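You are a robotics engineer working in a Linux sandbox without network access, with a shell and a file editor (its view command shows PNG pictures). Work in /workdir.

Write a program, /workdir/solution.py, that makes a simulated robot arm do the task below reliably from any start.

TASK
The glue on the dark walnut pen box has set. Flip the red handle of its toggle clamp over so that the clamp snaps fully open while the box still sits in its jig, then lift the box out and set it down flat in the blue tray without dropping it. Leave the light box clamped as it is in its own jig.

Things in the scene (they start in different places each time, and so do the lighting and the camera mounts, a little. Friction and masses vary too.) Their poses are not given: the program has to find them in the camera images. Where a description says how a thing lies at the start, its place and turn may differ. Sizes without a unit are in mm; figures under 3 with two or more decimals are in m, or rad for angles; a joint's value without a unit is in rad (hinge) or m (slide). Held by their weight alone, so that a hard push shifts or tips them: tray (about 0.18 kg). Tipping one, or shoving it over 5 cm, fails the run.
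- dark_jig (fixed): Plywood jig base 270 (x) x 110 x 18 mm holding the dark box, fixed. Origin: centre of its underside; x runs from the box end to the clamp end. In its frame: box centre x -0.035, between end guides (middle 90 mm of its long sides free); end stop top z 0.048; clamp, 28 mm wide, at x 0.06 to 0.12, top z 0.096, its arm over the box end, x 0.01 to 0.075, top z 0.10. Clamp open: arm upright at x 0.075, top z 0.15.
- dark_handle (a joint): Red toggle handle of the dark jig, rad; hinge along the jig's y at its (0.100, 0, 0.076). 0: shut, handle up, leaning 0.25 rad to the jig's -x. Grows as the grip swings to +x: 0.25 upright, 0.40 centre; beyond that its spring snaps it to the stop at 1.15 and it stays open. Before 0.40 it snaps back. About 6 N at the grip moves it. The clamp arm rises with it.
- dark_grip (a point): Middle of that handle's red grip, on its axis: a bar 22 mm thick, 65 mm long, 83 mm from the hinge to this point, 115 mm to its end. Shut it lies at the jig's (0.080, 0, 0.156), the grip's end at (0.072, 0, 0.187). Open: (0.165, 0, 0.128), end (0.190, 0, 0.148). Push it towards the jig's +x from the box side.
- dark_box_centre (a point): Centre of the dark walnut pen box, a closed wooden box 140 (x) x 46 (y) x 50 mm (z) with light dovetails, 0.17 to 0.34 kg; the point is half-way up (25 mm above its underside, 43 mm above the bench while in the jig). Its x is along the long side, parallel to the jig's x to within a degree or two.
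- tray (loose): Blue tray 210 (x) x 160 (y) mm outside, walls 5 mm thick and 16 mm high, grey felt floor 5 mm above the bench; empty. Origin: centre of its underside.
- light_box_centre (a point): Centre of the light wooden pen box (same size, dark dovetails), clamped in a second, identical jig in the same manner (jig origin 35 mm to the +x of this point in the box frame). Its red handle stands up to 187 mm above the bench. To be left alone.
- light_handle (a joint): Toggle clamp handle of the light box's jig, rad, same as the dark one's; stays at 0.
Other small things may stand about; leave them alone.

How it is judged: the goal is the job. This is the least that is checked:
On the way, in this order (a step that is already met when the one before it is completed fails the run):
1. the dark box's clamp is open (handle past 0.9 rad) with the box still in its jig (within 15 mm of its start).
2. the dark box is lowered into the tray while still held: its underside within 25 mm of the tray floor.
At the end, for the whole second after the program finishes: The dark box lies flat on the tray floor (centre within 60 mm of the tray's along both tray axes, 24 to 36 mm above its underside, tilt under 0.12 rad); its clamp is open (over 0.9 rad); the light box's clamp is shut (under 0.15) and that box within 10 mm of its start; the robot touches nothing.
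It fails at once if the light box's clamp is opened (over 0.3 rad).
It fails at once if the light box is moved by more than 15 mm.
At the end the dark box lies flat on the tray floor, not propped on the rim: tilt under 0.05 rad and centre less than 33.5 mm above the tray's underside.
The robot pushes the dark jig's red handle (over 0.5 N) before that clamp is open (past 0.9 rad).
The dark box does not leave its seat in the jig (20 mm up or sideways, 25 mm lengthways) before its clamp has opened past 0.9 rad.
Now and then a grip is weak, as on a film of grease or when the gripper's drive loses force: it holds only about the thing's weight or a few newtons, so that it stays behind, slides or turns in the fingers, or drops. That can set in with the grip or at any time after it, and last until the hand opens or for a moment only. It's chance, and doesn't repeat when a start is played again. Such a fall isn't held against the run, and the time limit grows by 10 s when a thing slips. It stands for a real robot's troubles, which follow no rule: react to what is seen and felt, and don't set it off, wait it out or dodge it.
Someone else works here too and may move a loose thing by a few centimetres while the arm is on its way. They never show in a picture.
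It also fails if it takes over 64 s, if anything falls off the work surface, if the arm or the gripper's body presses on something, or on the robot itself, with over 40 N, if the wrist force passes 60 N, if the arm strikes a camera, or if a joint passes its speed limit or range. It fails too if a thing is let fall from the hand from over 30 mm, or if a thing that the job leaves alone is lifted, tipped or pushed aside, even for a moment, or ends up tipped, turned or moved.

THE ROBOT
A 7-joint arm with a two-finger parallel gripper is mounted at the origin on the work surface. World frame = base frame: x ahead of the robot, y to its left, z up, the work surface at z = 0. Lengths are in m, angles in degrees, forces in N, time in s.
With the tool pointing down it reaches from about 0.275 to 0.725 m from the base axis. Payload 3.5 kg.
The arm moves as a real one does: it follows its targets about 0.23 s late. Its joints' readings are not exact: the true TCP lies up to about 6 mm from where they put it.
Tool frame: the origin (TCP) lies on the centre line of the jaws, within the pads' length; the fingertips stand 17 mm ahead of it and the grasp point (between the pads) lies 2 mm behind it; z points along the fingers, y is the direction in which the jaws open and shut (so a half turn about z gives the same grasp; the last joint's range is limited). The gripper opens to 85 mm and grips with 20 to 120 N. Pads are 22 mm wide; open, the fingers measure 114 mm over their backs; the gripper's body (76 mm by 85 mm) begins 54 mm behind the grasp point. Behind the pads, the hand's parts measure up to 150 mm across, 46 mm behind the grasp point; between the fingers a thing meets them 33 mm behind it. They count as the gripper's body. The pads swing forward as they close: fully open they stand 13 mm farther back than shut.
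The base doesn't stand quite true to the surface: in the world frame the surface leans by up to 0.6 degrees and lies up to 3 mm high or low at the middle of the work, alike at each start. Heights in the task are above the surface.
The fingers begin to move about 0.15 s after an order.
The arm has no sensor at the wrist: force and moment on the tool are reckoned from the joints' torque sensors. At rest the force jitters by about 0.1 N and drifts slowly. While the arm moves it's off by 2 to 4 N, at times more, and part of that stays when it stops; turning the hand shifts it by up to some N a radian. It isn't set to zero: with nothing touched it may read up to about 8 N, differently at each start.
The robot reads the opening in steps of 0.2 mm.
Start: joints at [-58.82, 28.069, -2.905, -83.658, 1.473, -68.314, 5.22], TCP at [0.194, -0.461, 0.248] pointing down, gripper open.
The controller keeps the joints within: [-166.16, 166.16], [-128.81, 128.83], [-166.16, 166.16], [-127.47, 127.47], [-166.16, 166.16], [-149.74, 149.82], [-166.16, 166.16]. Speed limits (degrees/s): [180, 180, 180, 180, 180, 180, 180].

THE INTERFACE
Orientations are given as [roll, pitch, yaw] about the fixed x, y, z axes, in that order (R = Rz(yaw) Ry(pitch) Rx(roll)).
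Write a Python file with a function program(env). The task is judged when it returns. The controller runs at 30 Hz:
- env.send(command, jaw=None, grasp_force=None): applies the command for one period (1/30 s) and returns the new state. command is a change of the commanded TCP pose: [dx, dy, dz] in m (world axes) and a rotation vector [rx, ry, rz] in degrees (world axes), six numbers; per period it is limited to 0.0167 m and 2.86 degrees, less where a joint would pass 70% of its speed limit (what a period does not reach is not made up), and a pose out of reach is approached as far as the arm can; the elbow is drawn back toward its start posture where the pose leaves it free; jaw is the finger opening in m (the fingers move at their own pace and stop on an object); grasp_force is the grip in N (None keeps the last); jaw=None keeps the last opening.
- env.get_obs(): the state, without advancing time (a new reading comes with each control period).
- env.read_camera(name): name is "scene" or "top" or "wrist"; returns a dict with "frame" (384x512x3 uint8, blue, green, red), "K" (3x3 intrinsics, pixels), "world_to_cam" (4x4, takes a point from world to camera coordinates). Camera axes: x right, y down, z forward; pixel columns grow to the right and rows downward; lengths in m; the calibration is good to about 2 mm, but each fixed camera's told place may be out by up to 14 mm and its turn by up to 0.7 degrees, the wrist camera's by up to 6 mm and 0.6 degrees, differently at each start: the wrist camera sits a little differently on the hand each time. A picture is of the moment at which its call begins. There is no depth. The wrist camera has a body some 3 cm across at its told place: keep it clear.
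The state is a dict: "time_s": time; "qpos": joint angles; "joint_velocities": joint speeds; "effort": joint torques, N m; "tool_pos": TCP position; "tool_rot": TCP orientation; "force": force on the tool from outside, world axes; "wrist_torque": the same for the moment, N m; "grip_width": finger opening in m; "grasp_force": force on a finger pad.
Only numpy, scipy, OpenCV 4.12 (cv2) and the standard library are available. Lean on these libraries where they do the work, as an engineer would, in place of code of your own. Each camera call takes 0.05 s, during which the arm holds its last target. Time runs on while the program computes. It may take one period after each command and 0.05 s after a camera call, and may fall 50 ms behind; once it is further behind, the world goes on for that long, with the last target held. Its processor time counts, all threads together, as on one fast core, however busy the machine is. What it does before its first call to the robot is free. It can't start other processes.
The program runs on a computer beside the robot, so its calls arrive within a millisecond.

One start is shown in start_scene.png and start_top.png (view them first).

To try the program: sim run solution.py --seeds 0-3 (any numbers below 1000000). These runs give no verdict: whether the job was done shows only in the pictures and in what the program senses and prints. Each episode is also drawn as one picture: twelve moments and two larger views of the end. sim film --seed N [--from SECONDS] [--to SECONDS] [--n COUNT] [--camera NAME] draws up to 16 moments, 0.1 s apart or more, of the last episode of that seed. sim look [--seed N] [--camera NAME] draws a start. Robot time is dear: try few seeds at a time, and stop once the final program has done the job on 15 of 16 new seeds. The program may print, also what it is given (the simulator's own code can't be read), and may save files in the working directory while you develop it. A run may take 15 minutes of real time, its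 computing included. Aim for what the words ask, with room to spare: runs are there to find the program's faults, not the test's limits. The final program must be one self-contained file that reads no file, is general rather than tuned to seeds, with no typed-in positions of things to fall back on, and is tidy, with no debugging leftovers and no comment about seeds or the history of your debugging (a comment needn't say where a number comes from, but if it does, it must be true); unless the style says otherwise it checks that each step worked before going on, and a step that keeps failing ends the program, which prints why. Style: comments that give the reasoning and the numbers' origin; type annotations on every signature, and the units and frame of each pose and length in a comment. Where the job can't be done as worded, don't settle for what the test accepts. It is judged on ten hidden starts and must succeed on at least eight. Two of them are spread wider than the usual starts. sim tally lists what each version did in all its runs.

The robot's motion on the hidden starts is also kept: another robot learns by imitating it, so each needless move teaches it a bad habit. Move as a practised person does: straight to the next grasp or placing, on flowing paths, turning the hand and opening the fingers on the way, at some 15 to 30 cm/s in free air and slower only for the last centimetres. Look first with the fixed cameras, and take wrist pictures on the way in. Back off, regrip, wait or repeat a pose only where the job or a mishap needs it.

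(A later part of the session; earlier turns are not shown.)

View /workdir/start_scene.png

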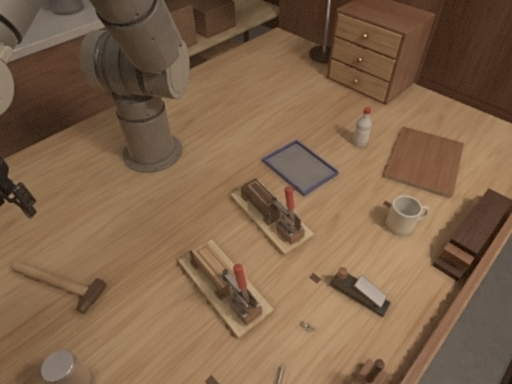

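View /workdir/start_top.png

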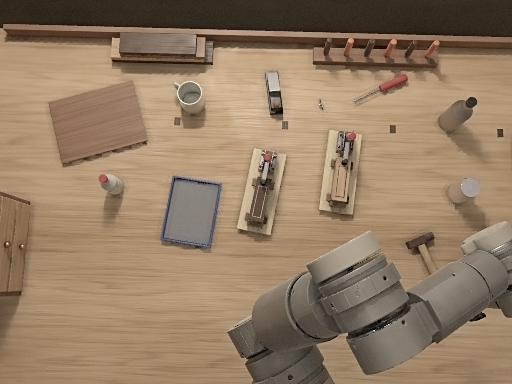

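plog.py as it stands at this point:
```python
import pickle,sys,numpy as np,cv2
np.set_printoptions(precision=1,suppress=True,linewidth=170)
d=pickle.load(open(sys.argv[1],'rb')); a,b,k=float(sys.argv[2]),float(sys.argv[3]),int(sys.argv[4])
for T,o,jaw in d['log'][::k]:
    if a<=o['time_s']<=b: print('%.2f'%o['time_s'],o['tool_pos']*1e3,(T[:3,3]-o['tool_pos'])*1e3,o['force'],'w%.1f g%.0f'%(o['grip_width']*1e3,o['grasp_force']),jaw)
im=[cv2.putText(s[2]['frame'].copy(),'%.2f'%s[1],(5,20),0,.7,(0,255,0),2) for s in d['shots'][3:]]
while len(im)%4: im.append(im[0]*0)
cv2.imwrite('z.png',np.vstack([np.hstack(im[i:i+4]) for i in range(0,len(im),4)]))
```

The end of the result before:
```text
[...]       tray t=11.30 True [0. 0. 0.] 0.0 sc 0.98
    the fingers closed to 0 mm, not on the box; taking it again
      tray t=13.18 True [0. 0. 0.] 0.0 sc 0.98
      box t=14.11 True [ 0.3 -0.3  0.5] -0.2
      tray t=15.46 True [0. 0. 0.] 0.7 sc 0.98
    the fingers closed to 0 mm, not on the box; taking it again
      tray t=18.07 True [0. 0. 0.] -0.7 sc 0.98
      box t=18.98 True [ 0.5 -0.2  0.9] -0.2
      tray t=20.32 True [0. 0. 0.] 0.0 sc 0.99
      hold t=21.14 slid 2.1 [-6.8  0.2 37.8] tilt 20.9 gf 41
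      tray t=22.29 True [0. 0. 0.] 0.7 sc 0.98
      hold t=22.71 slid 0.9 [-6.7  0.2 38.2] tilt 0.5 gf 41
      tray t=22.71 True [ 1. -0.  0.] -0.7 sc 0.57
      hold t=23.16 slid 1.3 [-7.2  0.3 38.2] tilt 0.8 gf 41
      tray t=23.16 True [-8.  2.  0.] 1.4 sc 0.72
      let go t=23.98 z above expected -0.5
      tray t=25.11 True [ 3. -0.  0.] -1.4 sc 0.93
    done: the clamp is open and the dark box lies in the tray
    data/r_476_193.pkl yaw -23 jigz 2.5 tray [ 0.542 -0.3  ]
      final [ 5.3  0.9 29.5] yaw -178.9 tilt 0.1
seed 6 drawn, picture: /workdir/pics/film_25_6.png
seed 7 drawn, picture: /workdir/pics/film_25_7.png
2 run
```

```bash
cd /workdir; python3 plog.py data/r_352_366.pkl 6.9 8 1;  python3 plog.py data/r_476_193.pkl 8 11.6 2
```

View /workdir/z.png

```text
6.92 [315.8 370.7  49.6] [ 1.7  0.9 -1.1] [-1.5 -7.4 -1. ] w68.2 g0 0.0485
6.96 [316.  370.9  49.5] [ 1.6  0.7 -1. ] [-1.3 -7.  -0.9] w63.4 g0 0.0485
6.99 [316.1 371.1  49.5] [ 1.4  0.5 -1. ] [-1.7 -7.  -1.3] w58.6 g0 0.0485
7.03 [316.2 371.2  49.4] [ 1.4  0.4 -0.9] [-1.8 -7.2 -1.4] w53.6 g0 0.0485
7.06 [316.2 371.3  49.3] [ 1.3  0.4 -0.8] [-1.9 -7.2 -1.4] w49.3 g0 0.0485
7.09 [316.3 371.3  49.2] [ 1.3  0.4 -0.7] [-1.9 -7.4 -1.3] w48.6 g0 0.0485
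7.12 [316.3 371.2  49.2] [ 1.3  0.4 -0.6] [-1.8 -7.4 -1.3] w48.5 g0 0.0485
7.16 [316.3 371.2  49.1] [1.2 0.4 0.5] [-1.9 -7.6 -1.5] w48.5 g0 0.0485
7.19 [316.3 371.3  49. ] [1.1 0.3 2.8] [-1.9 -7.5 -1.4] w48.5 g0 0.0485
7.22 [316.3 371.4  49.1] [0.9 0.2 6.1] [-1.9 -7.6 -1.7] w48.5 g0 0.0485
7.26 [316.3 371.5  49.4] [ 0.7 -0.   9.8] [-2.2 -7.7 -1.9] w48.5 g0 0.0485
7.29 [316.2 371.2  49.9] [ 0.6  0.2 13.3] [-2.1 -7.3 -2.5] w48.5 g0 0.0485
7.33 [315.8 370.7  50.7] [ 0.8  0.7 16.4] [-2.2 -5.9 -3.4] w48.5 g0 0.0485
7.36 [315.4 370.1  52.4] [ 1.1  1.2 19.9] [-2.3 -6.2 -4.3] w48.5 g0 0.0485
7.39 [315.2 369.9  55. ] [ 1.2  1.4 23.3] [-1.7 -7.3 -4.9] w48.5 g0 0.0485
7.42 [315.2 370.   58.4] [ 1.2  1.3 25.9] [-2.3 -6.9 -3.3] w48.5 g0 0.0485
7.46 [315.2 370.   62.3] [ 1.2  1.3 27.9] [-2.7 -6.7 -3.5] w48.5 g0 0.0485
7.54 [315.4 370.4  74.5] [ 0.7 -0.1 21.3] [-2.6 -6.  -2.6] w48.5 g0 0.0485
7.58 [315.6 370.8  79.6] [ 0.1 -0.6  1.3] [-2.  -6.9 -2.4] w48.5 g0 0.0485
7.61 [316.  371.4  84. ] [ -0.7  -1.4 -17.9] [-2.8 -7.4 -1.2] w48.5 g0 0.0485
7.64 [316.7 372.5  86.5] [ -1.8  -2.6 -35.3] [-2.1 -6.6  0. ] w48.5 g0 0.0485
7.67 [317.2 373.5  85.8] [ -1.7  -3.1 -35.4] [-3.1 -7.5  3.3] w48.5 g1 0.0485
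7.71 [317.7 373.1  83.3] [ -1.6  -2.  -33.9] [-38.8 -16.2 119.2] w48.6 g62 0.0485
8.02 [398.   30.9 147.2] [ -1.4 -49.8  -3.6] [-0.5 -1.5 -2.8] w45.6 g42 0.049
8.08 [397.5  12.9 147. ] [  0.2 -49.8  -3.6] [-1.5 -0.3 -0.5] w48.8 g0 0.049
8.15 [397.8  -4.8 146.8] [  3.3 -49.8  -3.4] [-1.9 -1.9 -0.4] w49.0 g0 0.049
8.22 [398.2 -22.5 146.2] [  3.3 -25.2  -2. ] [-0.4 -2.5 -0.2] w49.0 g0 0.085
8.28 [398.1 -38.  145.5] [ 0.7 21.5  0.5] [-0.7 -7.4 -0.7] w49.0 g0 0.085
8.35 [398.7 -37.2 146.1] [-2.6 52.   1.8] [ 0.4 -6.9  1. ] w54.9 g0 0.085
8.42 [398.6 -22.4 146.7] [-2.4 37.2  4.5] [-2.1 -3.6 -0.2] w64.4 g0 0.085
8.48 [397.8  -6.4 148.5] [-1.7 21.2 10.6] [-0.  -2.3  0. ] w73.7 g0 0.085
8.55 [395.7   3.2 151.2] [ 0.5 11.6 20.1] [-1.3 -3.   0.6] w82.5 g0 0.085
8.62 [394.5   8.8 157. ] [ 1.6  6.  31. ] [-1.7 -2.6 -1.4] w85.0 g0 0.085
8.68 [393.9  11.8 166.2] [ 1.3  2.8 39.1] [-2.4 -2.  -2.2] w85.0 g0 0.085
8.75 [393.9  13.5 179.1] [-3.   0.1 40.9] [-1.4 -2.3 -1.6] w85.0 g0 0.085
8.82 [393.6  14.4 193.7] [-9.6 -2.4 37.4] [-1.  -1.3 -2.2] w85.0 g0 0.085
8.88 [391.2  14.4 208.1] [-15.8  -4.3  30.2] [-0.2 -2.3 -0.3] w85.0 g0 0.085
8.95 [386.3  13.5 220.5] [-19.7  -5.4  20.4] [-0.3 -1.5  0.5] w85.0 g0 0.085
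9.02 [380.3  12.2 230.3] [-20.7  -5.7   9.3] [-1.4 -0.6  0.9] w85.0 g0 0.085
9.08 [374.1  10.9 236.9] [-17.8  -5.2  -0.6] [-0.8 -0.6  0.3] w85.0 g0 0.085
9.15 [367.2   9.2 238.9] [-11.3  -3.5  -3.9] [-1.6 -1.2  0.7] w85.0 g0 0.085
9.32 [356.5   6.2 235.9] [-0.7 -0.6 -0.9] [-1.8 -2.4 -0.4] w85.0 g0 0.085
9.38 [356.1   5.9 235.5] [-1.8 -4.2 -2.8] [-1.7 -2.5 -0.3] w85.0 g0 0.085
9.45 [357.5   4.8 235.2] [ -6.3 -10.4  -9.1] [-1.4 -1.7  1.6] w85.0 g0 0.085
9.52 [357.6   2.1 233.8] [ -9.3 -11.1 -22.2] [-1.7 -1.1  2.6] w85.0 g0 0.085
9.58 [353.1  -0.7 227.4] [ -7.4  -9.7 -34.2] [-1.2 -0.2  1.5] w85.0 g0 0.085
9.65 [348.3  -2.  217.1] [ -4.8  -9.6 -38.4] [-2.  -2.8  3.3] w85.0 g0 0.085
9.72 [344.   -2.2 204.5] [ -2.3 -10.4 -39. ] [-3.1 -3.5  0.3] w85.0 g0 0.085
9.78 [341.3  -2.1 193.3] [ -1.5 -11.5 -40.9] [-2.1 -2.  -0.6] w85.0 g0 0.085
9.85 [339.7  -2.2 183.7] [ -1.8 -12.4 -44.4] [-1.2 -3.3  1.4] w85.0 g0 0.085
9.92 [338.7  -2.9 175.3] [ -2.7 -12.8 -49.2] [-1.1 -1.9  1.6] w85.0 g0 0.085
9.98 [337.9  -3.9 167.8] [ -3.8 -12.7 -54.6] [-2.  -1.9  1. ] w85.0 g0 0.085
10.05 [337.3  -4.7 160.8] [ -3.  -12.8 -57.7] [-1.2 -1.3  1.9] w85.0 g0 0.085
10.17 [337.   -8.  148.8] [ -0.7  -9.9 -53.3] [-2.5 -1.8 -0.4] w85.0 g0 0.085
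10.23 [337.7  -9.3 142.3] [  1.2  -9.6 -56.1] [-2.3 -1.2 -1.1] w85.0 g0 0.085
10.30 [339.  -10.  136.6] [  3.   -9.9 -61.1] [-2.1 -1.9  1.2] w85.0 g0 0.085
10.37 [340.3 -10.6 130.3] [  4.1 -10.1 -63. ] [-2.2 -2.3  0.6] w85.0 g0 0.085
10.43 [341.5 -11.1 123.8] [  4.3 -10.1 -61.4] [-2.3 -0.9  0.7] w85.0 g0 0.085
10.50 [342.8 -12.3 117.9] [  3.7  -9.2 -57.6] [-2.2 -0.6  0.8] w85.0 g0 0.085
10.57 [343.8 -13.7 113. ] [  2.6  -7.8 -52.7] [-2.7 -1.3 -0.2] w85.0 g0 0.085
10.63 [344.8 -14.7 109.8] [  1.7  -6.7 -49.5] [-1.7 -1.9  0.4] w85.0 g0 0.085
10.70 [345.7 -15.4 108. ] [  0.7  -6.  -47.7] [-1.6 -2.1  0.8] w85.0 g0 0.085
10.77 [346.4 -15.6 107.1] [  0.   -5.9 -46.8] [-2.3 -2.3  1. ] w85.0 g0 0.085
10.83 [346.9 -15.5 106.7] [ -0.5  -6.  -46.4] [-2.3 -1.9  1.2] w85.0 g0 0.085
10.90 [347.  -15.1 106.4] [ -0.6  -6.3 -46.1] [-2.1 -2.1  1.3] w85.0 g0 0.085
10.97 [347.3 -14.8 106.2] [ -0.8  -6.7 -45.9] [-2.  -1.8  1. ] w85.0 g0 0.085
11.03 [347.4 -14.6 106.1] [ -1.   -6.8 -45.9] [-1.9 -1.7  0.9] w85.0 g0 0.085
11.10 [347.5 -14.6 106.1] [ -1.   -6.9 -45.8] [-1.9 -1.7  0.9] w85.0 g0 0.085
11.17 [347.5 -14.6 106. ] [ -1.1  -6.9 -45.7] [-1.9 -1.8  1. ] w85.0 g0 0.085
11.23 [347.5 -14.6 106. ] [ -1.1  -6.9 -45.7] [-1.9 -1.7  0.8] w85.0 g0 0.085
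11.30 [347.5 -14.6 106. ] [0. 0. 0.] [-1.8 -1.8  0.9] w85.0 g0 0.0
11.42 [347.5 -14.6 105.9] [0. 0. 0.] [-1.6 -2.1  0.7] w85.0 g0 0.0
11.48 [347.5 -14.7 105.9] [0.  0.1 0.1] [-1.4 -2.1  0.9] w77.2 g0 0.0
11.55 [347.5 -14.7 105.9] [0.  0.1 0.1] [-1.4 -2.2  0.8] w68.2 g0 0.0
```

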